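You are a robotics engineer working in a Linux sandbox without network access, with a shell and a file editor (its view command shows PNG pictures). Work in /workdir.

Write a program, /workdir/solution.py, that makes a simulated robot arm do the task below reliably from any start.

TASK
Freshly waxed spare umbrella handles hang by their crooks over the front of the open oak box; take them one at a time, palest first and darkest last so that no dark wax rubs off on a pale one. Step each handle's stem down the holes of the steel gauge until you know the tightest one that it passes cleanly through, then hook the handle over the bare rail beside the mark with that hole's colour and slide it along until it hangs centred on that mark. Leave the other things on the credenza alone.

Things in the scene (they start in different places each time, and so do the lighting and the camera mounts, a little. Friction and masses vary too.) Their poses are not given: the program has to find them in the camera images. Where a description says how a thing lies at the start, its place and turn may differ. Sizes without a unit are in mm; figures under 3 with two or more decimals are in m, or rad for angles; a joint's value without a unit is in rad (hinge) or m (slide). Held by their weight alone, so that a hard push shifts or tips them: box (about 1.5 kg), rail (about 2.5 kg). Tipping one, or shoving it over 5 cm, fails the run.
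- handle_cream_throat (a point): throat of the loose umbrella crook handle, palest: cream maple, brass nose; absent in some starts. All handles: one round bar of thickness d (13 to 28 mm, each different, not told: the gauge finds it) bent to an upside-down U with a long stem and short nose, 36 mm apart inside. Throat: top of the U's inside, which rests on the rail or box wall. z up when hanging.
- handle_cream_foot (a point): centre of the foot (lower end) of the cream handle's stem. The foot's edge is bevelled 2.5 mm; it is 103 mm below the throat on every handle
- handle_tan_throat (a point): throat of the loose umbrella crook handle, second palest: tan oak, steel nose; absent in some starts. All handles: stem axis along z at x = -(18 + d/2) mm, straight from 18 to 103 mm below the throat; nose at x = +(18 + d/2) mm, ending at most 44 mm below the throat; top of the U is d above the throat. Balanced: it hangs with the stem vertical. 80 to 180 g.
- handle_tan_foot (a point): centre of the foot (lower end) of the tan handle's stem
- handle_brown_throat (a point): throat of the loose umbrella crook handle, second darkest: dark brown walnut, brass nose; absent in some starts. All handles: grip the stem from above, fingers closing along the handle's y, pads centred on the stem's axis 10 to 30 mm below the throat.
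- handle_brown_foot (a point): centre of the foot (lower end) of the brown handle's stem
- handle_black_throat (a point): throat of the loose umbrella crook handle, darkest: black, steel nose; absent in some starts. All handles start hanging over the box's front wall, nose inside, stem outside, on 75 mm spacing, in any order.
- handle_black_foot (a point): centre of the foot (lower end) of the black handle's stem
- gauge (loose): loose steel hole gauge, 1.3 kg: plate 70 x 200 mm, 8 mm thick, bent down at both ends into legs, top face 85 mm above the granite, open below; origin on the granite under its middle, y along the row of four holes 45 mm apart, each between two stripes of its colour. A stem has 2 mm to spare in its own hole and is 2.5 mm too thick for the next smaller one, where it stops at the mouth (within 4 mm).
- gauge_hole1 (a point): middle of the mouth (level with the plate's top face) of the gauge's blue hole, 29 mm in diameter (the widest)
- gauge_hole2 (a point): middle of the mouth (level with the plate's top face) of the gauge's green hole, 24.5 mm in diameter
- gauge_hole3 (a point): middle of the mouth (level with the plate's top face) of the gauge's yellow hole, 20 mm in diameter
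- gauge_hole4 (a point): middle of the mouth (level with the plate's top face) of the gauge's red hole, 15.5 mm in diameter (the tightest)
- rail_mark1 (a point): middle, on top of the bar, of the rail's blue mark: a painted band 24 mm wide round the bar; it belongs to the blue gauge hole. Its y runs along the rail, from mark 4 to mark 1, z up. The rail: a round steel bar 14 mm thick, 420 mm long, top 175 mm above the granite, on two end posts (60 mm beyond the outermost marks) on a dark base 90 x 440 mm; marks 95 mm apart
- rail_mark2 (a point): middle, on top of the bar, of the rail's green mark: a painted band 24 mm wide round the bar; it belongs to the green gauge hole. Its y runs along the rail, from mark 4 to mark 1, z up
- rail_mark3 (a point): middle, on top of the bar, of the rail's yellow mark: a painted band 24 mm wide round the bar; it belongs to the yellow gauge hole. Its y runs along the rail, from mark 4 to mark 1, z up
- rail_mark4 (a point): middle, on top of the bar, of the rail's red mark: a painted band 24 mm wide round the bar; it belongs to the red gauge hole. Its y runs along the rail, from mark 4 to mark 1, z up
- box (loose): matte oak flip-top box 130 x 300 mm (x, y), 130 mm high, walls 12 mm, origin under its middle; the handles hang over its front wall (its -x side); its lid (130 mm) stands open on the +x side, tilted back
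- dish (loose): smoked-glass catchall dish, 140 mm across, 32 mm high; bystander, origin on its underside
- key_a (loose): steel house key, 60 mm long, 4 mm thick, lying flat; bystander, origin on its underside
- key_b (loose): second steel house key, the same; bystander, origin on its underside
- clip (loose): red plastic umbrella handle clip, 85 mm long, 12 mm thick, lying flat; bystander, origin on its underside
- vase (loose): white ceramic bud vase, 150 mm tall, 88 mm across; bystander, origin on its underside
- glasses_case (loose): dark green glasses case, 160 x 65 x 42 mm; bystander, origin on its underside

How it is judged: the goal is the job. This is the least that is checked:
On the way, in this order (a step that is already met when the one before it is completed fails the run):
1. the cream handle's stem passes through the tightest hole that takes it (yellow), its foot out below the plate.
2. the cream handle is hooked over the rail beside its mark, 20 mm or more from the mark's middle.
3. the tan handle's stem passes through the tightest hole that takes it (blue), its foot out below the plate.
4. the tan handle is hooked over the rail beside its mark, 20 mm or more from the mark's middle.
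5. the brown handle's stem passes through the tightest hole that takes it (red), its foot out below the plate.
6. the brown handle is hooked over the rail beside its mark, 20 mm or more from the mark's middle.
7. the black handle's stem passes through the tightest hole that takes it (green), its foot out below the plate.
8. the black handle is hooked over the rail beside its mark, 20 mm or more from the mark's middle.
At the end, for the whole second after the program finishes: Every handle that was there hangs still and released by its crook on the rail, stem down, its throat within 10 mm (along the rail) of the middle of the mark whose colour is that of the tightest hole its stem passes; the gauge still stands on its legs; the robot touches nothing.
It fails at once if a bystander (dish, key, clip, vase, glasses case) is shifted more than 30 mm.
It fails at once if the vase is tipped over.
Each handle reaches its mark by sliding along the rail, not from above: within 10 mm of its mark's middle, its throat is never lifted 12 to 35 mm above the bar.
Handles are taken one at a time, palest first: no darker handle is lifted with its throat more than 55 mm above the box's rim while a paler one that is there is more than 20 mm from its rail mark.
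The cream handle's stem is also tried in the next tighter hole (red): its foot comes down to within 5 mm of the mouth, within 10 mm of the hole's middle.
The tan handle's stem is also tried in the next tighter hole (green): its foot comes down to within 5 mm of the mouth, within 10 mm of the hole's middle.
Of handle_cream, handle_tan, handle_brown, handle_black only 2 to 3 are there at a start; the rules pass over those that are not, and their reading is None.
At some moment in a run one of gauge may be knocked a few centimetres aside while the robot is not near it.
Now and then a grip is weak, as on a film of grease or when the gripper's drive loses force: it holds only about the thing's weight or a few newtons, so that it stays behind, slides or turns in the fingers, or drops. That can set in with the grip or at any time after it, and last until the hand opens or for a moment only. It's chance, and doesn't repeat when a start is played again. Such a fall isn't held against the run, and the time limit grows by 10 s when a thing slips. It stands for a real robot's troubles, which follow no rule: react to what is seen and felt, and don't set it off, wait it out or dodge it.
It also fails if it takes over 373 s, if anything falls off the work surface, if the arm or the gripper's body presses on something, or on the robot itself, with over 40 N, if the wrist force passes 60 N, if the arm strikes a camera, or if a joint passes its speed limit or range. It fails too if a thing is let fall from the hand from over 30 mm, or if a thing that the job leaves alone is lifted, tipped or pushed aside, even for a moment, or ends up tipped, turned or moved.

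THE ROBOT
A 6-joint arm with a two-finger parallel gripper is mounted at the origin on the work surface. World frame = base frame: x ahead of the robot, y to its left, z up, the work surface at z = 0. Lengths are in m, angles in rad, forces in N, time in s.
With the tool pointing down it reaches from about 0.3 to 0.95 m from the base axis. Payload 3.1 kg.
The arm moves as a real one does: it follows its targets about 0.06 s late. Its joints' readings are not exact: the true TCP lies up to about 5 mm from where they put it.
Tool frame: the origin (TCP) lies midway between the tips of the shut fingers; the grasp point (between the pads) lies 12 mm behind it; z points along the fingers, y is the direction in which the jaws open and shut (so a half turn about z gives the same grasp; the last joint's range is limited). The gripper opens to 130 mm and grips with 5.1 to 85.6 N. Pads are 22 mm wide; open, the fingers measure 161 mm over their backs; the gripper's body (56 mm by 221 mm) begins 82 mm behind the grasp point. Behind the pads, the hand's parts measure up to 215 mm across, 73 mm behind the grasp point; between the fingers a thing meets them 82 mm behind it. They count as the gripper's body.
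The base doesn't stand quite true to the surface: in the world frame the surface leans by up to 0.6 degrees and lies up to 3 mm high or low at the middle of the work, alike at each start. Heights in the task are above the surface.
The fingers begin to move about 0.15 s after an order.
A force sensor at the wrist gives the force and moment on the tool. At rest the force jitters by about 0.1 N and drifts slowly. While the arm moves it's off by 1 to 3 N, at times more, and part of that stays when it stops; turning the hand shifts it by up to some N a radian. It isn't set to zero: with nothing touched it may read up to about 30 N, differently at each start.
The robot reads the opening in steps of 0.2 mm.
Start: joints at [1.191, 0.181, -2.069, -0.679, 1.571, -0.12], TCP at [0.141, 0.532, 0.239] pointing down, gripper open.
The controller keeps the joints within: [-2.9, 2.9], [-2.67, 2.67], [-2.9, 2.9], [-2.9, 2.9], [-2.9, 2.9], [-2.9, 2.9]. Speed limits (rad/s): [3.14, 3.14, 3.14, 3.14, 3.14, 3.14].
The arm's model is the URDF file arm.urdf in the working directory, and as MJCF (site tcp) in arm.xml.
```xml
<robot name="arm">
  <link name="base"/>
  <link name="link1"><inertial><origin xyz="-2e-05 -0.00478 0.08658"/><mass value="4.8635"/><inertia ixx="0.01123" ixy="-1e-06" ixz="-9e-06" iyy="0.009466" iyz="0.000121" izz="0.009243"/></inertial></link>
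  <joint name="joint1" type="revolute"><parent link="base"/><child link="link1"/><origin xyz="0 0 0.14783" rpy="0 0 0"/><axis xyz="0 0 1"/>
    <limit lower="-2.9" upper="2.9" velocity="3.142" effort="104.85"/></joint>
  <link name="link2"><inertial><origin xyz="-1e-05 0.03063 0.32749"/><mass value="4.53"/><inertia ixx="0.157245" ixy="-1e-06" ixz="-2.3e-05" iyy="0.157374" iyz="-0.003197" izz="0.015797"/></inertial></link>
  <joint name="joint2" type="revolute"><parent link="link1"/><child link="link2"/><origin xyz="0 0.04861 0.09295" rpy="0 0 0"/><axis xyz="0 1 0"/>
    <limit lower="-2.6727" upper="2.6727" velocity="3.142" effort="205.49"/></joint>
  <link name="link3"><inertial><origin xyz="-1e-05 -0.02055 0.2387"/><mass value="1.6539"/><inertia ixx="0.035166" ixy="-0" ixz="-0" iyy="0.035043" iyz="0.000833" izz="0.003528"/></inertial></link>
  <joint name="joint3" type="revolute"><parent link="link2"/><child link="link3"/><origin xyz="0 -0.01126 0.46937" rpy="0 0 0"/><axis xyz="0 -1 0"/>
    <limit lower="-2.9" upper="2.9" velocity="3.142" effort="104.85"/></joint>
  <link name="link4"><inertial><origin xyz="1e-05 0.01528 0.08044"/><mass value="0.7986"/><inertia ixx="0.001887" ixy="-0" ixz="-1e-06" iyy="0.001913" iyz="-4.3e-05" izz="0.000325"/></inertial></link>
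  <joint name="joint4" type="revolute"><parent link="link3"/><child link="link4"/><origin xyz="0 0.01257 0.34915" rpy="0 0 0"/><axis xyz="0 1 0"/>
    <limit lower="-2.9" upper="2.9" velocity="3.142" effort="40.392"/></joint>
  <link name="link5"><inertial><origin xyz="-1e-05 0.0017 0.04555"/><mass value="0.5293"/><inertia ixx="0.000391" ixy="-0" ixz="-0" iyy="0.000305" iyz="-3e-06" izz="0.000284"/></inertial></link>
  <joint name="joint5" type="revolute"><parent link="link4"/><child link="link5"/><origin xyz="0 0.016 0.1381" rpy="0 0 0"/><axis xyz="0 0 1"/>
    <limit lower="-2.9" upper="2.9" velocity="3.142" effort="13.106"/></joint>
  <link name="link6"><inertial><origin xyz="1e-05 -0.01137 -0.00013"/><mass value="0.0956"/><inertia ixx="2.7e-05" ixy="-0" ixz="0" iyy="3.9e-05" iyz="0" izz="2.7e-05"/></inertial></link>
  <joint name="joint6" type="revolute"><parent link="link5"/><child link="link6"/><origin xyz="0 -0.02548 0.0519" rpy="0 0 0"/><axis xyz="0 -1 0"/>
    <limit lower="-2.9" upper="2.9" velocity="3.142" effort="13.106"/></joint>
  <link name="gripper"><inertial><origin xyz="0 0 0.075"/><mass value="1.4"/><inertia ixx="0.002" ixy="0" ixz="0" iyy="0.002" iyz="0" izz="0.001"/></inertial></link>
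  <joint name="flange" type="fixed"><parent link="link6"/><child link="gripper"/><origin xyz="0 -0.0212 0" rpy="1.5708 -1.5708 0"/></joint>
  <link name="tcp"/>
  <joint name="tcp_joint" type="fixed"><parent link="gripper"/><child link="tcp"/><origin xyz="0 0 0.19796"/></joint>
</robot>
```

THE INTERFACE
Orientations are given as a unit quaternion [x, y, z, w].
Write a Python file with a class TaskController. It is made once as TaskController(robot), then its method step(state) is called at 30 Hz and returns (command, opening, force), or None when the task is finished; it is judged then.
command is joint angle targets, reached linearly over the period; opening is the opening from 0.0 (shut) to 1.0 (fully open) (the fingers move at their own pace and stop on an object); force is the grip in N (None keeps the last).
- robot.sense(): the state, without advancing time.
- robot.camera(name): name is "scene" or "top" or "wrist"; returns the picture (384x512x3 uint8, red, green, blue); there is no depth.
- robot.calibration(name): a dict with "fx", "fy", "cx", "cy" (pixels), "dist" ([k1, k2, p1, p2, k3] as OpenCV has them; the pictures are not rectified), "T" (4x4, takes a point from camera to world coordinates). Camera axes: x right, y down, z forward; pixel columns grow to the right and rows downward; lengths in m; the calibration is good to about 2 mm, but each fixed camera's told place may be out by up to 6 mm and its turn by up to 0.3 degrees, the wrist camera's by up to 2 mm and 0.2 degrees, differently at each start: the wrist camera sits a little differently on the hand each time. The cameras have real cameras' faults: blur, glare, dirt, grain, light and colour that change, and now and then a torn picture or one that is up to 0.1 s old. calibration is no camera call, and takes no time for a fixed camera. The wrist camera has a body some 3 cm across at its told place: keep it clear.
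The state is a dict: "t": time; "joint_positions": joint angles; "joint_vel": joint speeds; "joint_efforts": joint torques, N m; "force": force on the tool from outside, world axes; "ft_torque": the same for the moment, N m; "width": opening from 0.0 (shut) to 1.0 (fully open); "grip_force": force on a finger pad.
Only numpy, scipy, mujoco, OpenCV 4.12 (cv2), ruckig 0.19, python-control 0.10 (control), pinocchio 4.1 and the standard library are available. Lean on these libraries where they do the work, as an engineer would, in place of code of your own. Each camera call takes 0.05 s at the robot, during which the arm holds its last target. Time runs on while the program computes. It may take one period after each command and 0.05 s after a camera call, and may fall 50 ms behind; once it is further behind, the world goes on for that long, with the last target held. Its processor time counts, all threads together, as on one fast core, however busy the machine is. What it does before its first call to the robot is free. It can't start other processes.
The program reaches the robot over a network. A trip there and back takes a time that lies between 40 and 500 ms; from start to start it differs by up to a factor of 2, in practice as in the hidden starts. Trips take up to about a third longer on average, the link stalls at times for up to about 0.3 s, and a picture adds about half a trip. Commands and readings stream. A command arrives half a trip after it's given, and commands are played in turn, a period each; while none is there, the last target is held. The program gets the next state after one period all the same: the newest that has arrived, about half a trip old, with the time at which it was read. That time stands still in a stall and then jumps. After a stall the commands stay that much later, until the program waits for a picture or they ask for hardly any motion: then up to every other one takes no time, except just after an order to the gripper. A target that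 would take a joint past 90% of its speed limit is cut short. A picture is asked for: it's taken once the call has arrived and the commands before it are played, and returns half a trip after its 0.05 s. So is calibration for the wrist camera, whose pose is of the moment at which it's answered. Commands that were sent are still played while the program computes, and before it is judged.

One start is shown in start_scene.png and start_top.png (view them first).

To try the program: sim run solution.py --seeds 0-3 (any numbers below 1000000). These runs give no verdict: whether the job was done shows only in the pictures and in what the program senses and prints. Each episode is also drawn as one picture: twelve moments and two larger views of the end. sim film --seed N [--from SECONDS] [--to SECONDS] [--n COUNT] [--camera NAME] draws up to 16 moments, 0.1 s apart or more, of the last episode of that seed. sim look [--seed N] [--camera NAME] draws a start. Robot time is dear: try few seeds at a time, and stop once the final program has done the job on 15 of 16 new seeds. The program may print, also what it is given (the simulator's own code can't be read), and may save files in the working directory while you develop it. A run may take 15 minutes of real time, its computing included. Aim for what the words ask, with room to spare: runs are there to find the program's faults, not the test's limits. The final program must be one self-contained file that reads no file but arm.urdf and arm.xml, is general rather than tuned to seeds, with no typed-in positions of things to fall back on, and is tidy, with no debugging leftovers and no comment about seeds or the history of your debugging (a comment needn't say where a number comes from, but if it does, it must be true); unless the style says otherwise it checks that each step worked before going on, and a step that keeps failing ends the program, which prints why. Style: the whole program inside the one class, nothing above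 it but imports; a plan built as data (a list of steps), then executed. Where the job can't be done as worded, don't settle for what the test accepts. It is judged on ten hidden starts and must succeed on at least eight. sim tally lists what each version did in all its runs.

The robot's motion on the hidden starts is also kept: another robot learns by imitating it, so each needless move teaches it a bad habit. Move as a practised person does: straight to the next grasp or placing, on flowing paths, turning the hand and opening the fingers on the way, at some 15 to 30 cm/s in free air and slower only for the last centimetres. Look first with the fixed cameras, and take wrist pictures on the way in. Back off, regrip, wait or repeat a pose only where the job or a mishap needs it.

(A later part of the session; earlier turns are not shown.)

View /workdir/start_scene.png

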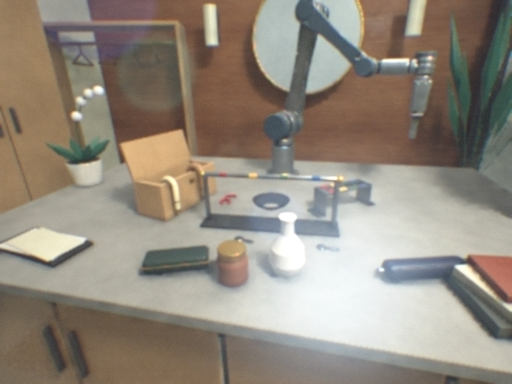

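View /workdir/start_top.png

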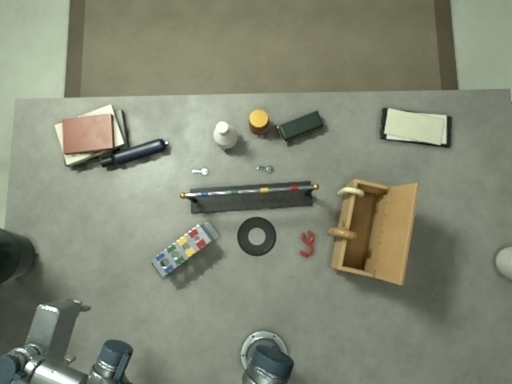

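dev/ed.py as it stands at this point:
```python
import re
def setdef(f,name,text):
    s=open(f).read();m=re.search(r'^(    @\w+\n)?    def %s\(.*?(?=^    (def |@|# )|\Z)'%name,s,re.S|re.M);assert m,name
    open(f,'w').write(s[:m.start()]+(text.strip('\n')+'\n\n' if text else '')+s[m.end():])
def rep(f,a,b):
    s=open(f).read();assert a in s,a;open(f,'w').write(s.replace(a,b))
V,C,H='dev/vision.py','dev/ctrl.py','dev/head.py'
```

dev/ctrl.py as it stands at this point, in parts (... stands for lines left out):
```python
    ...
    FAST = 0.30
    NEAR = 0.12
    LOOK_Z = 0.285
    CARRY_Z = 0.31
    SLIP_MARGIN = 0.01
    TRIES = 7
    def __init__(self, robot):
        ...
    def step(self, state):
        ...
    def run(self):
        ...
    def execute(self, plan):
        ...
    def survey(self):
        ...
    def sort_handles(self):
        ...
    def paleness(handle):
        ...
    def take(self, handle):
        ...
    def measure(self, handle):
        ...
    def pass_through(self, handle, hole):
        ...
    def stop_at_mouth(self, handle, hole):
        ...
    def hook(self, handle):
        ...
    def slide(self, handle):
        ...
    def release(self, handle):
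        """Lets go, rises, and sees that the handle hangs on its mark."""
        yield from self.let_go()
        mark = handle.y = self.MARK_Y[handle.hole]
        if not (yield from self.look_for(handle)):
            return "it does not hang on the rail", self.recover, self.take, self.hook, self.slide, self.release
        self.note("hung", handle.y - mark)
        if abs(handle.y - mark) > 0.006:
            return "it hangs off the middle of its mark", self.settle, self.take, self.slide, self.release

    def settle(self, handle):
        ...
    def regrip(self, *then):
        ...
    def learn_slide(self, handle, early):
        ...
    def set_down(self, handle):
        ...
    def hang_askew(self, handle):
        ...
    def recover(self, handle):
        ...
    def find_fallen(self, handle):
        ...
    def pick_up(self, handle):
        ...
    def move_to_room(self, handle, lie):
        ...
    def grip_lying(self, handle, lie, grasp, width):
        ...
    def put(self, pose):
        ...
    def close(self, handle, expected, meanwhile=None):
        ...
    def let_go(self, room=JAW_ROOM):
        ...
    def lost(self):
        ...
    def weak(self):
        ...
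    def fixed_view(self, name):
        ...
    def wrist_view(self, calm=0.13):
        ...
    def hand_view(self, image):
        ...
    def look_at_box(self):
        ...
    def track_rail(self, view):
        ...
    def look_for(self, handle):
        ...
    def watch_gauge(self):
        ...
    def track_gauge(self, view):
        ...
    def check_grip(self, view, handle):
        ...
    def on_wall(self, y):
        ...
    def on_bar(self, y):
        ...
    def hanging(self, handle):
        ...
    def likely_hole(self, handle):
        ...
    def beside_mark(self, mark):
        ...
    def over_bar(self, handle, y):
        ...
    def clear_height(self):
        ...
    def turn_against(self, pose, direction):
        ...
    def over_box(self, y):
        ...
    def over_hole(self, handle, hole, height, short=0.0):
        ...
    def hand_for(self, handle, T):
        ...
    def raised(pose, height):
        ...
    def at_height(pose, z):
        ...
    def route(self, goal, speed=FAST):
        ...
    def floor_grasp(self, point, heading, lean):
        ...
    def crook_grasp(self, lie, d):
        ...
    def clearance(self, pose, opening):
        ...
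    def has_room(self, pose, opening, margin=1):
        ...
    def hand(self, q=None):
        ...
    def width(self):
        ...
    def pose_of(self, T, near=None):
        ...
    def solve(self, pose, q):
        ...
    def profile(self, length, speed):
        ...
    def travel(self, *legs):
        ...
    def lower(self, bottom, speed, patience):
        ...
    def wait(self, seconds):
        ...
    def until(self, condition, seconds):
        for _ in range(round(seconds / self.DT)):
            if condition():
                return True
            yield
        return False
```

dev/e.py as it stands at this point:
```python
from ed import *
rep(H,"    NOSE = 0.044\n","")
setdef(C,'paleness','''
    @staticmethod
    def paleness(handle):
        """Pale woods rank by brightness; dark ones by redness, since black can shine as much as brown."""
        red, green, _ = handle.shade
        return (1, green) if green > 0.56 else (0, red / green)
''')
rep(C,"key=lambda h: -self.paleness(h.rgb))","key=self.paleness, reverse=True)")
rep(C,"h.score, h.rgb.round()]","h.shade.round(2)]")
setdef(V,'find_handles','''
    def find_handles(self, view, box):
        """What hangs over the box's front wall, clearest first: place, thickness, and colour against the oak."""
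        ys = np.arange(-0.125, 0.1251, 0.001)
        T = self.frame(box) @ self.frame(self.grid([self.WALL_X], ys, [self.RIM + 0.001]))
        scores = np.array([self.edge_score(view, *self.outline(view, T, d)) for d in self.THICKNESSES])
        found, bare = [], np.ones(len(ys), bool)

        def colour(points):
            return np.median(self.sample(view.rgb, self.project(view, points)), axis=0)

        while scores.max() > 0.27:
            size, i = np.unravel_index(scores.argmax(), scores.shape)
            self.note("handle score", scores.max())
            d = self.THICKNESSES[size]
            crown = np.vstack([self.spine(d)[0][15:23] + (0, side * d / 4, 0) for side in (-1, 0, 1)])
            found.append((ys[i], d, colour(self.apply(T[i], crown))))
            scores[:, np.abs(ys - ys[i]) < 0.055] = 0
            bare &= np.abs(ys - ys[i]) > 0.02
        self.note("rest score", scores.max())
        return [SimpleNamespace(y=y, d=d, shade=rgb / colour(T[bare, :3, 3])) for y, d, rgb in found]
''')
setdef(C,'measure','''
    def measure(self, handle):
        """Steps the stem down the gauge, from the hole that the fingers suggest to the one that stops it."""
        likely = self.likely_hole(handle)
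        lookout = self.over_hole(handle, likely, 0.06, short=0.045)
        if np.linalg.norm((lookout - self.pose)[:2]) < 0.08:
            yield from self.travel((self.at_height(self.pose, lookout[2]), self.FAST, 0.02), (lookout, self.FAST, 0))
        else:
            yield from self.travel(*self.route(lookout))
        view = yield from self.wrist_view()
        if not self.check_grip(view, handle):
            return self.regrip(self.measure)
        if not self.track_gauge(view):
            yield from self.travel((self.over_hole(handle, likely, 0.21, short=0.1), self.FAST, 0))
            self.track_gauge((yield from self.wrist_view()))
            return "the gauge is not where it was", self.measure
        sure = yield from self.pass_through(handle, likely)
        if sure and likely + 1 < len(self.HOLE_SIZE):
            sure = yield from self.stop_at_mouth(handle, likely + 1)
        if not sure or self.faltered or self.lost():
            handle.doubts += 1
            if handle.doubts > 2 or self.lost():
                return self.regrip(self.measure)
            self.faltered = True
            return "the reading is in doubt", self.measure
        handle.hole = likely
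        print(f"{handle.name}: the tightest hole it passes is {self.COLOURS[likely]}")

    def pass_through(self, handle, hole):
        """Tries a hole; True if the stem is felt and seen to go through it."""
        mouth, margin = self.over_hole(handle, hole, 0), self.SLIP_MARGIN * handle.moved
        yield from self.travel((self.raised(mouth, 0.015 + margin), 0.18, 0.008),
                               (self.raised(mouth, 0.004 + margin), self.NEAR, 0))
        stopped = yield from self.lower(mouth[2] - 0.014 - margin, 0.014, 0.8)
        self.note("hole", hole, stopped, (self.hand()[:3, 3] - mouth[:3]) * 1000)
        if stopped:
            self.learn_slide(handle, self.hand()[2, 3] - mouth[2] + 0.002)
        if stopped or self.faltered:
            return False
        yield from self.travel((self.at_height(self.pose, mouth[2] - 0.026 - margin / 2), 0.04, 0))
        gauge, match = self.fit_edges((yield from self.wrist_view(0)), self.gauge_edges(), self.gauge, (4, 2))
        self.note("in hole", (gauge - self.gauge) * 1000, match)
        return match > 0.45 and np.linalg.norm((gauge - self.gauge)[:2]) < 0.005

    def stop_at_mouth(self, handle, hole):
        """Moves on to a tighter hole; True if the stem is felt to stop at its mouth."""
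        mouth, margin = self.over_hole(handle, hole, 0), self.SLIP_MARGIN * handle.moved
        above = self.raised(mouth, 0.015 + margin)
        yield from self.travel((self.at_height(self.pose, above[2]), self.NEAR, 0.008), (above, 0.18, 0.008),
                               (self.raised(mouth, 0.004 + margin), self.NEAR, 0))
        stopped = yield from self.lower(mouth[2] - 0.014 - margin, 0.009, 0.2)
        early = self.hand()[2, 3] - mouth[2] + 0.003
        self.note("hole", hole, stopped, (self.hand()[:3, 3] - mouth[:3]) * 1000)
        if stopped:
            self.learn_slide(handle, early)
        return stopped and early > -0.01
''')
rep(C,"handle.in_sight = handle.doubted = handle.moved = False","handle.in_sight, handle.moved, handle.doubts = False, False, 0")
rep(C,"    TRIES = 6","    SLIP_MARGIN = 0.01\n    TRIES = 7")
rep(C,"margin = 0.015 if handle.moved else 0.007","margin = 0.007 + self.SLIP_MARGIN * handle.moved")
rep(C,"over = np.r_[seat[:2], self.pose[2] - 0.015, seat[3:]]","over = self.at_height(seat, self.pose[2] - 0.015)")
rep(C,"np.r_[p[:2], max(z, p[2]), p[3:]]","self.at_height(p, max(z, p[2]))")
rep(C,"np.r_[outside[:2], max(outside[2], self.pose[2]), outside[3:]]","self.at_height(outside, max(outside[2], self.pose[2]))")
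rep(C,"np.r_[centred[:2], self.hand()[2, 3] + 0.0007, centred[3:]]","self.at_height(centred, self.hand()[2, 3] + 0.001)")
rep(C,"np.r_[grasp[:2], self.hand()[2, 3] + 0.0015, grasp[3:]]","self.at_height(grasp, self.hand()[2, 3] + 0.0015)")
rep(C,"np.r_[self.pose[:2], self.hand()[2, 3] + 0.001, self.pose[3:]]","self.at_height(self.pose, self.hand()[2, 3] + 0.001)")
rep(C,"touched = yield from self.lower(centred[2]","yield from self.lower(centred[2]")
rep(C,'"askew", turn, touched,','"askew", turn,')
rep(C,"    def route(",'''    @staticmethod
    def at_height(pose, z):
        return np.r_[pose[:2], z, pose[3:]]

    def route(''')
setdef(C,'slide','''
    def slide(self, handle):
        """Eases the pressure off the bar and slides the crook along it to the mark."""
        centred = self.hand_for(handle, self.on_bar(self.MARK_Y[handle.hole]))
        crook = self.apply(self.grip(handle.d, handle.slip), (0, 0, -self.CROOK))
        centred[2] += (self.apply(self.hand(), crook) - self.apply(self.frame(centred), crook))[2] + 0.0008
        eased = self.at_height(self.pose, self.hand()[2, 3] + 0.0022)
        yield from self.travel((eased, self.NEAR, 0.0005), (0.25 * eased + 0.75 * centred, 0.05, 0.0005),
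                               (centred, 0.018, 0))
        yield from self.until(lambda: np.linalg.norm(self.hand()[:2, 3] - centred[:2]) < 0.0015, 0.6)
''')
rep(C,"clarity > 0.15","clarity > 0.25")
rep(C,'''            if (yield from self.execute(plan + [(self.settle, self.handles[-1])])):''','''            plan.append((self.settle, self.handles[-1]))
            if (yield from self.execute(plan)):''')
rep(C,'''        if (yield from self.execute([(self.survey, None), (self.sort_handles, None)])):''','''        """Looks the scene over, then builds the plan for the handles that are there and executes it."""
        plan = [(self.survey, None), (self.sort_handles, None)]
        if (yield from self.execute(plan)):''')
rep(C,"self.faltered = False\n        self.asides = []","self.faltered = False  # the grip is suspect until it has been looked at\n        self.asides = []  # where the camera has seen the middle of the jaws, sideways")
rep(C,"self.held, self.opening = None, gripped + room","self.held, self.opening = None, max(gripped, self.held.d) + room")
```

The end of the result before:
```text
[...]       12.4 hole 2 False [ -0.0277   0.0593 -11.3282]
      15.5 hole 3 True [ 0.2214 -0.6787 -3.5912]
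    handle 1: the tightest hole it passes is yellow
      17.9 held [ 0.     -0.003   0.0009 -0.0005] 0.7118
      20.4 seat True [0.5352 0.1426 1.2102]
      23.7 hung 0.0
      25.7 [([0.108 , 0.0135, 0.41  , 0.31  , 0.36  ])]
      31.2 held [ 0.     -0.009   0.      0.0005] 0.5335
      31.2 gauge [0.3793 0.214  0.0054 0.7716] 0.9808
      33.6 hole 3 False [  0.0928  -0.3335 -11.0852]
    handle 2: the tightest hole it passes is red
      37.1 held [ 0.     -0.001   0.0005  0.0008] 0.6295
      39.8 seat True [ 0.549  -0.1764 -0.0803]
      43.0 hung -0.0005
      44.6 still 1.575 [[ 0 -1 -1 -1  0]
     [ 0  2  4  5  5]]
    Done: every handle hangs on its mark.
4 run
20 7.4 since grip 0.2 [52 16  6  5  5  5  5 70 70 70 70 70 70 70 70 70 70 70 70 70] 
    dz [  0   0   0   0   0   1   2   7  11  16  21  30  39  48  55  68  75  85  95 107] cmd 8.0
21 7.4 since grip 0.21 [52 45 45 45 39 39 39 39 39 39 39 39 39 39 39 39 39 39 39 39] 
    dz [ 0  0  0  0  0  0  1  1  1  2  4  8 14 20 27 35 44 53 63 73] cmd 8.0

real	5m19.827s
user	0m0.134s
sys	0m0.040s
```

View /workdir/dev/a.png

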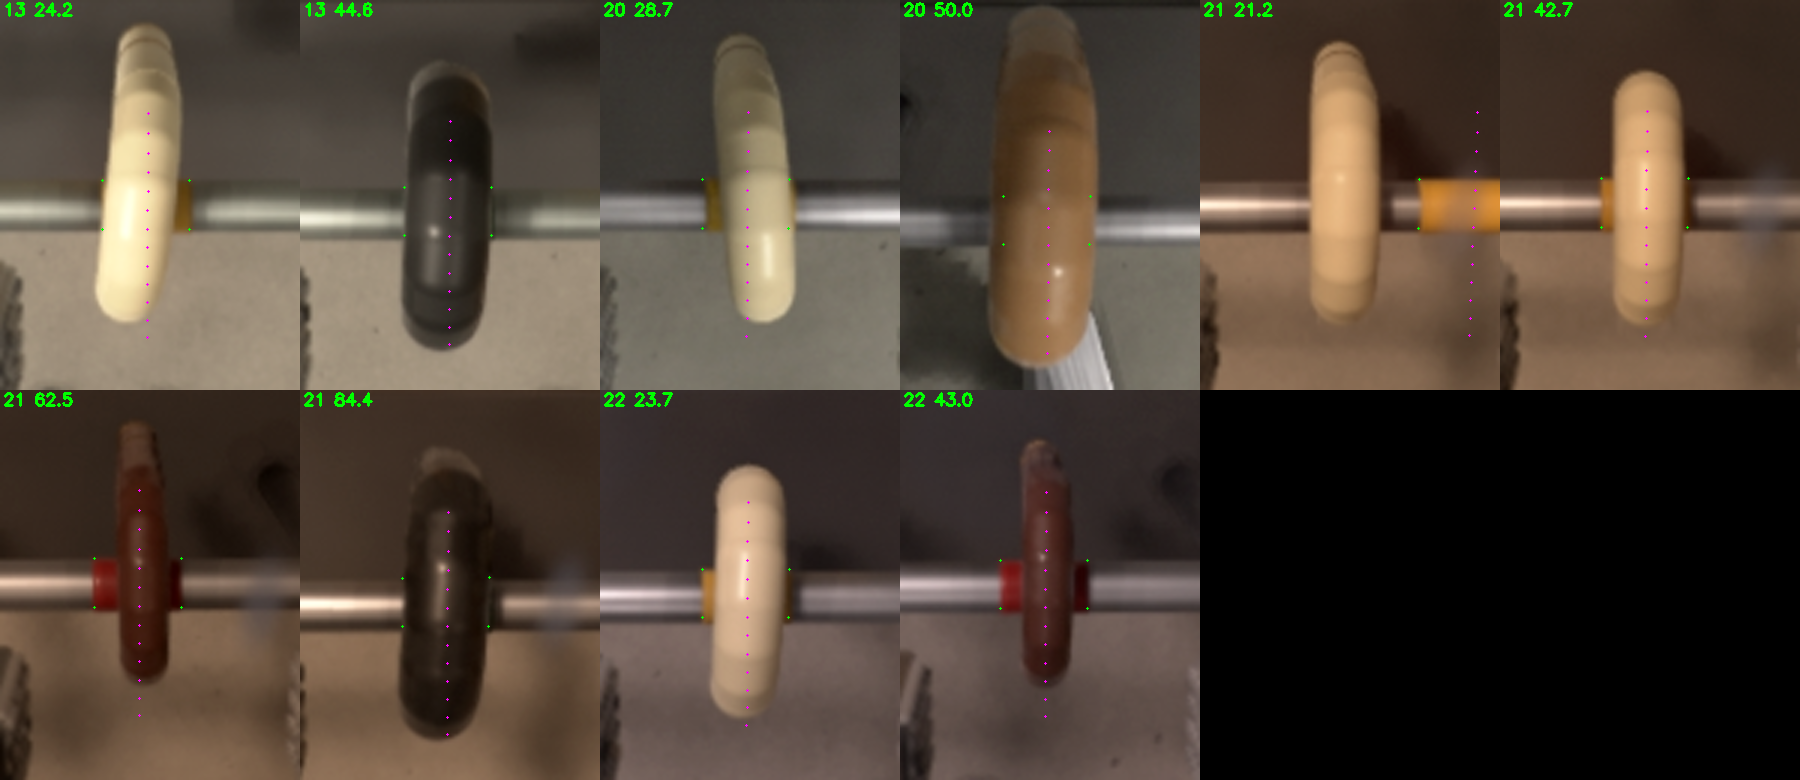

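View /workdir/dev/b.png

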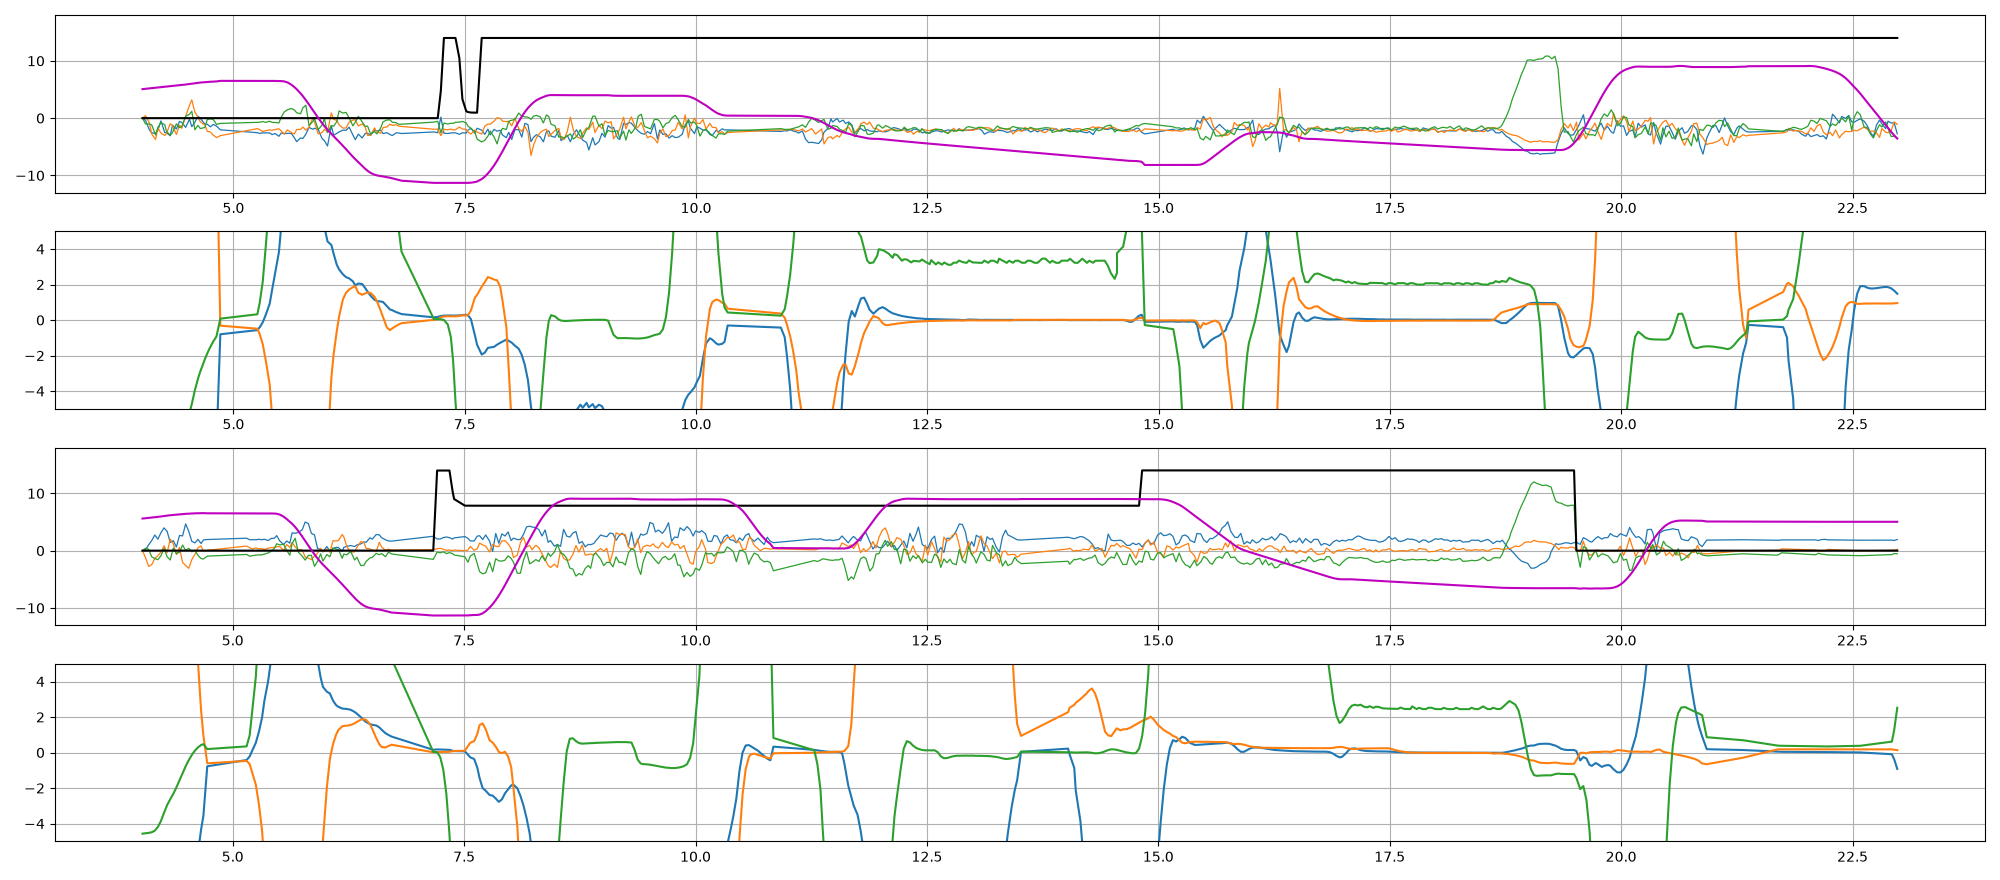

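```bash
cd /workdir; cat > dev/e.py <<'E'
from ed import *
rep(C,'''self.settle, self.take, self.slide, self.release
''','''self.settle, self.take, self.slide, self.release
        print(f"{handle.name}: hangs {abs(handle.y - mark) * 1000:.1f} mm from the middle of its mark")
''')
rep(C,'''            if condition():
                return True
            yield
        return False
''','''            if condition():
                return
            yield
''')
E
python dev/e.py; cat > dev/build.sh <<'E'
cd /workdir; cat dev/head.py dev/ctrl.py dev/vision.py | grep -v 'self.note(' | sed -e :a -e '/^\n*$/{$d;N;ba' -e '}' > solution.py
E
sh dev/build.sh; python -c "import solution"; python -m pyflakes solution.py 2>&1 | head -3; awk 'length>120{print FILENAME": "FNR}' solution.py; python - <<'E'
import re
s=open('/workdir/solution.py').read()
print([n for n in re.findall(r'^    def (\w+)',s,re.M)+re.findall(r'^    ([A-Z_]+) =',s,re.M) if len(re.findall(r'\b%s\b'%n,s))<2])
E
sed -n '/-- mishaps/,/-- looking/p' solution.py
```

```bash
cd /workdir; sed -n '/-- finding things/,$p' solution.py
```

```text
solution.py: 1131
['__init__']
    # ------------------------------------------------------------------ mishaps

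    def regrip(self, *then):
        """What went wrong with the grip, and the actions that lead to a good one and on from there."""
        if self.lost():
            self.held = None
            return "it has slipped out of the fingers", self.recover, self.take, *then
        return "it is not held truly", self.set_down, self.take, *then

    def learn_slide(self, handle, early):
        """A foot that touches early has slid down, and what looked like a turn was partly that slide."""
        if handle.moved or abs(early) > 0.005:
            foot = self.apply(self.grip(handle.d, handle.slip), self.stem_point(handle.d, self.STEM))
            sight = foot - self.mount[:3, 3]
            handle.slip += early * np.array([1, sight[0] / sight[2] / (self.STEM - self.GRIP_DEPTH), 0, 0])
            handle.moved = True

    def set_down(self, handle):
        """Hangs a handle that has slipped in the fingers on the bare bar, so that it can be gripped afresh."""
        beside = self.beside_mark(self.likely_hole(handle))
        yield from self.travel(*self.route(self.over_bar(handle, beside)))
        view = yield from self.wrist_view()
        if not self.lost():
            self.check_grip(view, handle)
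            self.track_rail(view)
            handle.on_rail, handle.y = True, beside
            yield from self.hang_askew(handle)
        if self.lost():
            self.held = None
            return "it has slipped out of the fingers", self.recover
        yield from self.let_go()
        if not (yield from self.look_for(handle)):
            return "it does not hang on the rail", self.recover
        return (yield from self.settle(handle))

    def hang_askew(self, handle):
        """Leans the hand against the handle's turn, and brings the bar in through the crook's opening."""
        turn = handle.slip[1]
        left = turn - np.clip(turn, -0.3, 0.6)
        around_bar = (self.hanging(handle) @ self.frame([0, 0, -self.BAR_RADIUS, 0, left])
                      @ self.frame([0, 0, self.CROOK]))
        centred = self.hand_for(handle, around_bar)
        outside = self.hand_for(handle, around_bar @ self.frame([0, 0, 0.05]))
        over = self.at_height(outside, max(outside[2], self.pose[2]))
        yield from self.travel((over, self.NEAR, 0.01), (outside, self.NEAR, 0.005), (centred, 0.05, 0))
        yield from self.lower(centred[2] - 0.035, 0.009, 0.05)
        yield from self.travel((self.at_height(centred, self.hand()[2, 3] + 0.001), self.NEAR, 0))

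    def recover(self, handle):
        """Finds a handle that has left the fingers: still hanging where it was, or else fallen."""
        self.opening = max(self.opening, handle.d + self.JAW_ROOM)
        nearby = np.linalg.norm(self.hanging(handle)[:2, 3] - self.pose[:2]) < 0.15
        if not (nearby and (yield from self.look_for(handle))):
            return "it has fallen", self.find_fallen, self.pick_up
        return (yield from self.settle(handle)) if handle.on_rail else None

    def find_fallen(self, handle):
        """Clears the top camera's view and finds the handle lying on the granite."""
        handle.on_rail, handle.slip = False, np.zeros(3)
        yield from self.travel(*self.route(self.home))
        handle.lie, score = self.find_lying(self.fixed_view("top"), handle.d)
        if score < 0.45:
            return "it is not seen lying on the granite", self.find_fallen
        handle.lie[2] += self.box[2]

    def pick_up(self, handle):
        """Grips a lying handle across its crook, the hand leaning far over, and hangs it on the bare bar.

        Where there is no room for that, it first lays the handle somewhere else.
        """
        middle = self.apply(self.lying(handle.lie), (0, 0, -0.04))[:2]
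        self.opening = self.SPAN
        lookout = np.r_[middle + 0.01 * self.unit(middle), self.LOOK_Z, np.arctan2(*middle[::-1]) + np.pi, 0, 0]
        yield from self.travel(*self.route(lookout))
        lie, score = self.fit_lying((yield from self.wrist_view()), handle.lie, handle.d)
        if score < 0.25:
            return "it is not seen from close by", self.find_fallen, self.pick_up
        grasp, across = self.crook_grasp(lie, handle.d), 2 * (self.CROOK + handle.d)
        if self.lands_on_something(grasp, across + self.JAW_ROOM) or not self.has_room(grasp, self.SPAN):
            return (yield from self.move_to_room(handle, lie))
        grip = yield from self.grip_lying(handle, lie, grasp, across)
        if grip is None:
            return "the fingers did not close on the crook", self.pick_up
        places = [y for y in np.r_[self.beside_mark(np.arange(4)), np.delete(self.MARK_Y, self.likely_hole(handle))]
                  if all(abs(y - other.y) > 0.06 for other in self.handles if other.on_rail)]
        seats = {y: self.pose_of(self.on_bar(y) @ np.linalg.inv(grip)) for y in places}
        y = max(places, key=lambda y: min(self.clearance(seats[y], across), 0.02) - 0.01 * abs(y))
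        handle.on_rail, handle.y = True, y
        yield from self.put(seats[y])
        return (yield from self.recover(handle))

    def move_to_room(self, handle, lie):
        """Lifts a lying handle from above and lays it on bare granite where the hand can lean over."""
        T = self.lying(lie)
        heading = np.arctan2(T[1, 2], T[0, 2])
        holds = ((self.stem_point(handle.d, 0.064), 0), ((0, 0, handle.d / 2), np.pi / 2),
                 (self.stem_point(handle.d, 0.088), 0))
        grasps = (self.floor_grasp(self.apply(T, point), heading + turn + half, lean)
                  for lean in (0, 0.3, -0.3, 0.6, -0.6) for point, turn in holds for half in (0, np.pi))
        grasps = sorted(grasps, key=lambda g: self.lands_on_something(g, handle.d + self.JAW_ROOM))
        grasp = next((g for g in grasps if self.has_room(g, handle.d + self.JAW_ROOM)), None)
        if grasp is None:
            return ("it lies where the hand cannot reach it",)
        for spot in self.bare_spots():
            for yaw in lie[3] + np.radians(sorted(range(-180, 180, 30), key=abs)):
                new = np.r_[0, 0, lie[2], yaw, lie[4:]]
                new[:2] = spot - self.apply(self.lying(new), (0, 0, -0.035))[:2]
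                carried = self.pose_of(self.lying(new) @ np.linalg.inv(T) @ self.frame(grasp))
                if self.has_room(self.crook_grasp(new, handle.d), self.SPAN, 3) and self.has_room(carried, self.SPAN):
                    grip = yield from self.grip_lying(handle, lie, grasp, handle.d)
                    if grip is None:
                        return "the fingers did not close on it", self.pick_up
                    yield from self.put(self.pose_of(self.lying(new) @ np.linalg.inv(grip)))
                    handle.lie = new
                    return "it had to be moved to make room for the hand", self.pick_up
        return ("there is no room to turn it upright",)

    def grip_lying(self, handle, lie, grasp, width):
        """Feels for the granite with the fingertips and grips just above it; gives the handle's pose in the hand."""
        self.opening = width + 0.022
        yield from self.travel(*self.route(self.raised(grasp, 0.03), 0.2))
        for bottom, speed in ((0.008, 0.008), (-0.008, 0.003)):
            if (yield from self.lower(grasp[2] + bottom, speed, 0.0)):
                yield from self.travel((self.at_height(grasp, self.hand()[2, 3] + 0.0015), self.NEAR, 0))
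                break
        if not (yield from self.close(handle, width)):
            return None
        return np.linalg.inv(self.hand()) @ self.lying(lie)

    def put(self, pose):
        """Carries the handle over, lowers it by feel and lets go."""
        yield from self.travel(*self.route(self.raised(pose, 0.018), 0.2))
        yield from self.lower(pose[2] - 0.02, 0.009, 0.05)
        yield from self.travel((self.at_height(self.pose, self.hand()[2, 3] + 0.001), self.NEAR, 0))
        yield from self.let_go(0.02)

    # ------------------------------------------------------------------ fingers

    def close(self, handle, expected, meanwhile=None):
        """Shuts the fingers; True if they stop at about the expected width, else they open again."""
        before, self.opening = self.opening, 0.0
        yield
        if meanwhile:
            meanwhile()
        yield from self.until(lambda: self.width() < before - 0.008, 1.8)
        yield from self.until(lambda: self.state["grip_force"] > 2 and self.width() < expected + 0.006, 1.0)
        yield from self.until(lambda: self.state["grip_force"] > 0.9 * self.GRIP_FORCE, 0.2)
        if abs(self.width() - expected) < 0.006:
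            self.held = handle
            self.faltered = self.weak()
            return True
        self.opening = before
        yield from self.until(lambda: self.width() > before - 0.005, 1.8)
        return False

    def let_go(self, room=JAW_ROOM):
        gripped = self.width()
        self.held, self.opening = None, max(gripped, self.held.d) + room
        yield from self.until(lambda: self.width() > gripped + 0.006, 2.0)

    def lost(self):
        return self.held is not None and self.width() < self.held.d / 2

    def weak(self):
        return self.held is not None and self.state["grip_force"] < 0.85 * self.GRIP_FORCE

    # ------------------------------------------------------------------ looking
```

```text
    # ------------------------------------------------------------------ finding things

    def find_painted(self, view, xs, ys, z, gap, model):
        """Pose and score of a row of patches in the four colours, with bare metal `gap` to either side.

        A patch shows its hue, and is darker than the metal in the colour channel that its paint absorbs.
        """
        maps = [np.dstack([np.sqrt(np.minimum(hue, 0.5)), -np.log(view.rgb[..., channel])])
                for hue, channel in zip(self.hue_maps(view, self.HUES, 1.0), (0, 0, 2, 2))]

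        def paint(poses):
            T, contrast = self.frame(poses), []
            for signs, y in zip(maps, ys):
                spots = self.grid([y, y - gap, y + gap], xs, [z])[:, [1, 0, 2]]
                value = self.sample(signs, self.project(view, self.apply(T, spots))).reshape(len(T), 3, -1, 2)
                rise = np.clip(value[:, 0] - value[:, 1:].max(1), -0.5, 0.6)
                contrast.append(rise.mean(1) @ (1, 0.6))
            return (np.mean(contrast, 0) + np.sort(contrast, 0)[:2].mean(0)) / 2

        def score(poses):
            return paint(poses) + 0.5 * self.edge_score(view, *self.placed(self.frame(poses), model))

        finalists = []
        turns = self.grid([0], [0], [0], np.radians(np.arange(0, 360, 1.5)))
        for i in (0, 2, 3):
            size = view.lens["fx"] * 0.005 / (view.T[2, 3] - z)
            hue = maps[i][..., 0]
            blobs = cv2.GaussianBlur(hue, (0, 0), size) - cv2.GaussianBlur(hue, (0, 0), 3 * size)
            rows, cols = np.nonzero(blobs == cv2.dilate(blobs, np.ones((7, 7))))
            spots = self.on_plane(view, np.c_[cols, rows], z)
            best = np.argsort(-blobs[rows, cols] * view.seen[rows, cols] * self.reachable(spots))[:16]
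            arm = self.apply(self.frame(turns), [[xs[-1], ys[i], z]])[:, 0]
            guesses = np.vstack([np.c_[spot - arm, turns[:, 3]] for spot in spots[best]])
            finalists += list(guesses[np.argsort(-paint(guesses))[:3]])
        return max((self.climb(score, pose, (0.003, 0.003, 0, 0.02), 2) for pose in finalists), key=lambda f: f[1])

    def find_gauge(self, view):
        return self.find_painted(view, [-0.024, 0.024], self.HOLE_Y, self.PLATE_TOP, 0.0225,
                                 [part[::3] for part in self.gauge_edges()])

    def find_rail(self, view):
        base = self.edges(self.rectangle(-0.045, 0.045, -0.22, 0.22, 0.008), 0.03)
        return self.find_painted(view, [0], self.MARK_Y, self.BAR_TOP - self.BAR_RADIUS, 0.022, base)

    def find_box(self, top, side):
        """Pose and score of the box: a rim and a lid within a large patch of oak."""
        size = round(top.lens["fx"] * 0.12 / top.T[2, 3])
        warmth = -np.diff(cv2.GaussianBlur(top.tone, (0, 0), 1.5), axis=2)
        warmth = cv2.morphologyEx(warmth, cv2.MORPH_TOPHAT, np.ones((2 * size, 2 * size)))
        oak = np.maximum(warmth - np.median(warmth[::4, ::4], axis=(0, 1)), 0).min(2)
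        pixels = self.grid(np.arange(0, oak.shape[1], 6), np.arange(0, oak.shape[0], 6))
        spots = self.on_plane(top, pixels, self.RIM)
        amount = self.sample(cv2.blur(oak, (size, size)), pixels) * self.reachable(spots)
        oak = np.minimum(oak / (0.5 * float(amount.max()) + 1e-6), 1)
        lid = [(0.065, -0.15, 0.135), (0.098, -0.15, 0.255), (0.098, 0.15, 0.255), (0.065, 0.15, 0.135)]
        model = [np.vstack(pair) for pair in zip(self.box_edges(0.03), self.edges(list(zip(lid, lid[1:])), 0.025))]
        row = np.linspace(-0.14, 0.14, 5)
        body = np.vstack([self.grid([-0.055, 0, 0.055], row, [self.RIM]), self.grid([0.085], row, [0.22])])
        around = np.vstack([self.grid([-0.12], row, [self.RIM / 2]), self.grid([0.13], row, [0.25]),
                            self.grid([-0.05, 0, 0.05], [-0.19, 0.19], [self.RIM])])

        def cover(poses):
            T = self.frame(poses)
            inside, outside = (self.sample(oak, self.project(top, self.apply(T, p))).mean(1) for p in (body, around))
            return inside - outside

        def score(poses, view=top):
            return self.edge_score(view, *self.placed(self.frame(poses), model))

        guesses = np.array([(x, y, 0, yaw) for x, y, _ in spots[np.argsort(-amount)[:80]]
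                            for yaw in np.radians(np.arange(0, 360, 15))])
        rough, _ = self.climb(cover, guesses[cover(guesses).argmax()], (0.01, 0.01, 0, 0.08))
        flipped, _ = self.climb(cover, rough + (0, 0, 0, np.pi), (0.03, 0.03, 0, 0.08))
        shifts = np.arange(-0.03, 0.031, 0.005)
        finalists = []
        for guess in (rough, flipped):
            poses = guess + self.grid(shifts, shifts, [0], np.arange(-0.2, 0.21, 0.04))
            for pose in poses[np.argsort(-score(poses))[:4]]:
                pose, from_top = self.climb(score, pose, (0.002, 0.002, 0, 0.015), 2)
                _, from_side = self.climb(lambda p: score(p, side), pose, (0.004, 0.004, 0.004, 0), 1)
                finalists.append((pose, (from_top + from_side + cover(pose[None])[0]) / 3))
        return max(finalists, key=lambda f: f[1])

    def fit_box(self, view, box):
        """Refines the box's pose on a wrist picture: first across its front wall, then along it and in height."""
        model = self.box_edges(0.008)
        sill = self.edges([((-0.065, -0.15, 0), (-0.065, 0.15, 0))], 0.02)
        front = (model[0][:, 0] < 0) & (np.abs(model[1][:, 1]) > 0.5)
        ends = np.abs(model[1][:, 0]) > 0.5

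        def best(poses, part):
            return poses[self.edge_score(view, *self.placed(self.frame(poses), part)).argmax()]

        across = np.r_[self.frame(box)[:3, 0], 0]
        moves = self.grid(np.arange(-0.03, 0.03, 0.001), np.arange(-0.1, 0.1, 0.007)) @ [across, (0, 0, 0, 1)]
        box = best(box + moves, [np.vstack([a[front][::2], b]) for a, b in zip(model, sill)])
        along = np.r_[self.frame(box)[:3, 1], 0]
        sight = np.r_[self.unit(view.T[:3, 3] - self.apply(self.frame(box), (self.WALL_X, 0, self.RIM))), 0]
        moves = self.grid(np.arange(-0.03, 0.03, 0.001), np.arange(-0.01, 0.011, 0.002)) @ [along, sight]
        box = best(box + moves, [a[ends] for a in model])
        return self.fit_edges(view, model, box, (3, 2))

    def find_handles(self, view, box):
        """What hangs over the box's front wall, clearest first: place, thickness, and colour against the oak."""
        ys = np.arange(-0.125, 0.1251, 0.001)
        T = self.frame(box) @ self.frame(self.grid([self.WALL_X], ys, [self.RIM + 0.001]))
        scores = np.array([self.edge_score(view, *self.outline(view, T, d)) for d in self.THICKNESSES])
        found, bare = [], np.ones(len(ys), bool)

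        def colour(points):
            return np.median(self.sample(view.rgb, self.project(view, points)), axis=0)

        while scores.max() > 0.3:
            size, i = np.unravel_index(scores.argmax(), scores.shape)
            d = self.THICKNESSES[size]
            crown = np.vstack([self.spine(d)[0][15:23] + (0, side * d / 4, 0) for side in (-1, 0, 1)])
            found.append((ys[i], d, colour(self.apply(T[i], crown))))
            scores[:, np.abs(ys - ys[i]) < 0.055] = 0
            bare &= np.abs(ys - ys[i]) > 0.02
        return [SimpleNamespace(y=y, d=d, shade=rgb / colour(T[bare, :3, 3])) for y, d, rgb in found]

    def fit_rail(self, view, rail):
        """Refines the rail's pose on whichever marks a wrist picture shows; also gives how clear they are."""
        z = self.BAR_TOP - self.BAR_RADIUS
        ys = [-0.007, 0, 0.007]
        inside, outside = (np.vstack([self.grid([-x, x], ys, [z]), self.grid([-0.003, 0, 0.003], [-y, y], [z + 0.006])])
                           for x, y in ((0.0058, 0.0105), (0.0088, 0.0135)))
        plain = [m * view.seen for m in self.hue_maps(view, self.HUES, 0.5)]
        even = [np.sqrt(np.minimum(m, 0.5)) * view.seen for m in self.hue_maps(view, self.HUES, 1.0)]

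        def paint(poses, maps):
            T = self.frame(poses)
            return sum(sign * self.sample(m, self.project(view, self.apply(T, spots + (0, y, 0)))).mean(1)
                       for m, y in zip(maps, self.MARK_Y) for sign, spots in ((1, inside), (-1, outside)))

        def straightness(poses):
            """How sharp the bar and its base stay when averaged along their length."""
            strip = self.grid(np.arange(-0.07, 0.07, 0.001), np.linspace(-0.13, 0.13, 30), [z])
            pixels = self.project(view, self.apply(self.frame(poses), strip)).reshape(len(poses), -1, 30, 2)
            seen = self.sample(view.seen, pixels)[..., None] > 0.99
            slope = np.diff(self.sample(view.tone, pixels), axis=1) * (seen[:, 1:] & seen[:, :-1])
            return (slope.mean(2) ** 2).sum((1, 2))

        shifts = np.arange(-0.033, 0.034, 0.003)
        poses = rail + self.grid([0], [0], [0], np.arange(-0.1, 0.101, 0.01))
        pose, _ = self.climb(straightness, poses[straightness(poses).argmax()], (0, 0, 0, 0.004))
        poses = pose + self.grid(shifts, shifts, [0], [0])
        pose = poses[paint(poses, even).argmax()]
        plain = [m * view.tone.mean(2) for m in plain]
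        pose, _ = self.climb(lambda p: paint(p, plain), pose, (0.003, 0.002, 0, 0), 5)
        return pose, paint(pose[None], even)[0]

    def find_on_bar(self, view, handle):
        """Where along the bar the handle hangs, if it is near where it was left: a list of one place or none."""
        places = self.grid(handle.y + np.arange(-0.04, 0.0401, 0.0005), np.arange(-0.15, 0.16, 0.03))
        T = self.on_bar(places[:, 0]) @ self.frame(places[:, 1:] * (0, 0, 0, 1))
        scores = self.edge_score(view, *self.outline(view, T, handle.d, np.r_[4, 8, 12:23]), 0.04)
        return [places[scores.argmax(), 0]] if scores.max() > 0.25 else []

    def stem_score(self, view, T, d):
        """How well a stem's flanks, and the two rings above its foot, are seen for each pose of a handle."""
        a = np.linspace(-1.2, 1.2, 7)
        rim, tangent = d / 2 * np.c_[-np.cos(a), np.sin(a), 0 * a], np.c_[np.sin(a), np.cos(a), 0 * a]

        def arcs(*heights):
            points = np.vstack([self.stem_point(d, self.STEM - h) + rim for h in heights])
            return self.edge_score(view, *self.placed(T, (points, np.tile(tangent, (len(heights), 1)))))

        return (0.35 * self.edge_score(view, *self.outline(view, T, d, slice(0, 9)))
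                + 0.65 * arcs(0.001, 0.003, 0.009, 0.033, 0.036, 0.041)
                - 0.15 * np.maximum(arcs(-0.028, 0.022, 0.053), 0))

    def grip(self, d, slip):
        """Pose in the hand of a handle with this slip: [slide down its stem, turn about the pads, x, y]."""
        slip = np.asarray(slip)
        pads = slip[..., 1:] @ np.eye(5)[[4, 0, 1]] + (0, 0, self.PAD_BACK, 0, 0)
        return self.frame(pads) @ self.frame(slip[..., :1] * (0, 0, -1) - self.stem_point(d, self.GRIP_DEPTH))

    def fit_slip(self, view, handle, slides, trust):
        """The slip that best explains a picture of the held handle; `trust` favours the turn it last had."""
        def score(slips):
            change = np.abs(slips - handle.slip)
            return (self.stem_score(view, view.hand @ self.grip(handle.d, slips), handle.d)
                    + trust * (change[:, 1] < 0.06) - 3 * change[:, 0])

        slips = self.grid(handle.slip[0] + slides, np.r_[-0.26:0.5:0.015, 0.5:1.8:0.03], *handle.slip[2:, None])
        steps = (0.002 * (len(slides) > 1), 0.008, 0, 0.001)
        return self.best_climb(score, slips, 4, steps)

    def lying(self, lie):
        """Frame of a handle on its side, from its lie: the pose of the centre of its crook."""
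        return self.frame(lie) @ self.frame([0, 0, self.CROOK])

    def find_lying(self, view, d):
        """Lie and score of a handle that was not on the granite in the first picture."""
        change = np.log(view.tone / self.first_view.tone)
        change = np.linalg.norm(cv2.GaussianBlur(change, (0, 0), 1) - cv2.blur(change, (61, 61)), axis=2)
        pixels = self.grid(np.arange(0, change.shape[1], 2), np.arange(0, change.shape[0], 2))
        spots = self.on_plane(view, pixels, d / 2)
        spots = spots[np.argsort(-change[::2, ::2].T.ravel() * self.reachable(spots))[:900]]
        turns = self.grid(np.radians(np.arange(0, 360, 12)), [0], [-np.pi / 2, np.pi / 2])
        lies = np.c_[np.repeat(spots, len(turns), 0), np.tile(turns, (len(spots), 1))]
        lies[:, :3] = self.apply(self.frame(lies), [-self.stem_point(d, 0.04)])[:, 0]

        def changed(lies):
            spine = self.apply(self.lying(lies), self.spine(d)[0][1::2])
            return np.minimum(self.sample(change, self.project(view, spine)) / 0.15, 1).mean(1)

        def score(lies):
            return (changed(lies) + 2 * self.edge_score(view, *self.outline(view, self.lying(lies), d, slice(None)))) / 3

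        lies = lies[np.argsort(-changed(lies))[:8000]]
        return self.best_climb(score, lies, 12, (0.003, 0.003, 0, 0.06, 0, 0))

    def fit_lying(self, view, lie, d):
        def score(lies):
            return self.edge_score(view, *self.outline(view, self.lying(lies), d, slice(None)))

        shifts = np.arange(-0.024, 0.025, 0.003)
        lies = lie + self.grid(shifts, shifts, [0], np.radians(np.arange(0, 360, 5)), [0], [0, np.pi])
        return self.best_climb(score, lies, 6, (0.0015, 0.0015, 0, 0.03, 0, 0))

    def clutter(self, spots, radius):
        """How strong an edge the first picture shows on the granite around each spot."""
        view = self.first_view
        patch = self.grid(*[np.arange(-radius, radius, 0.004)] * 2, [0])
        patch = patch[np.linalg.norm(patch, axis=1) < radius]
        busy = cv2.GaussianBlur(np.sqrt(view.tensor[..., 0] + view.tensor[..., 2]), (0, 0), 1.0)
        return self.sample(busy - np.median(busy), self.project(view, self.apply(self.frame(spots), patch))).max(1)

    def bare_spots(self):
        """Places in easy reach where the granite is bare all round, the plainest first."""
        polar = self.grid(np.arange(0.36, 0.53, 0.04), np.arange(-1.3, 1.31, 0.1))
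        spots = polar[:, :1] * np.c_[np.cos(polar[:, 1]), np.sin(polar[:, 1])]
        clutter = self.clutter(spots, 0.085)
        return [spots[i] for i in np.argsort(clutter) if clutter[i] < clutter.min() + 0.03]

    def lands_on_something(self, pose, opening):
        tips = self.apply(self.frame(pose), self.grid([0], [-opening / 2, opening / 2], [0]))
        return self.clutter(tips[:, :2], 0.012).max() > 0.05
```

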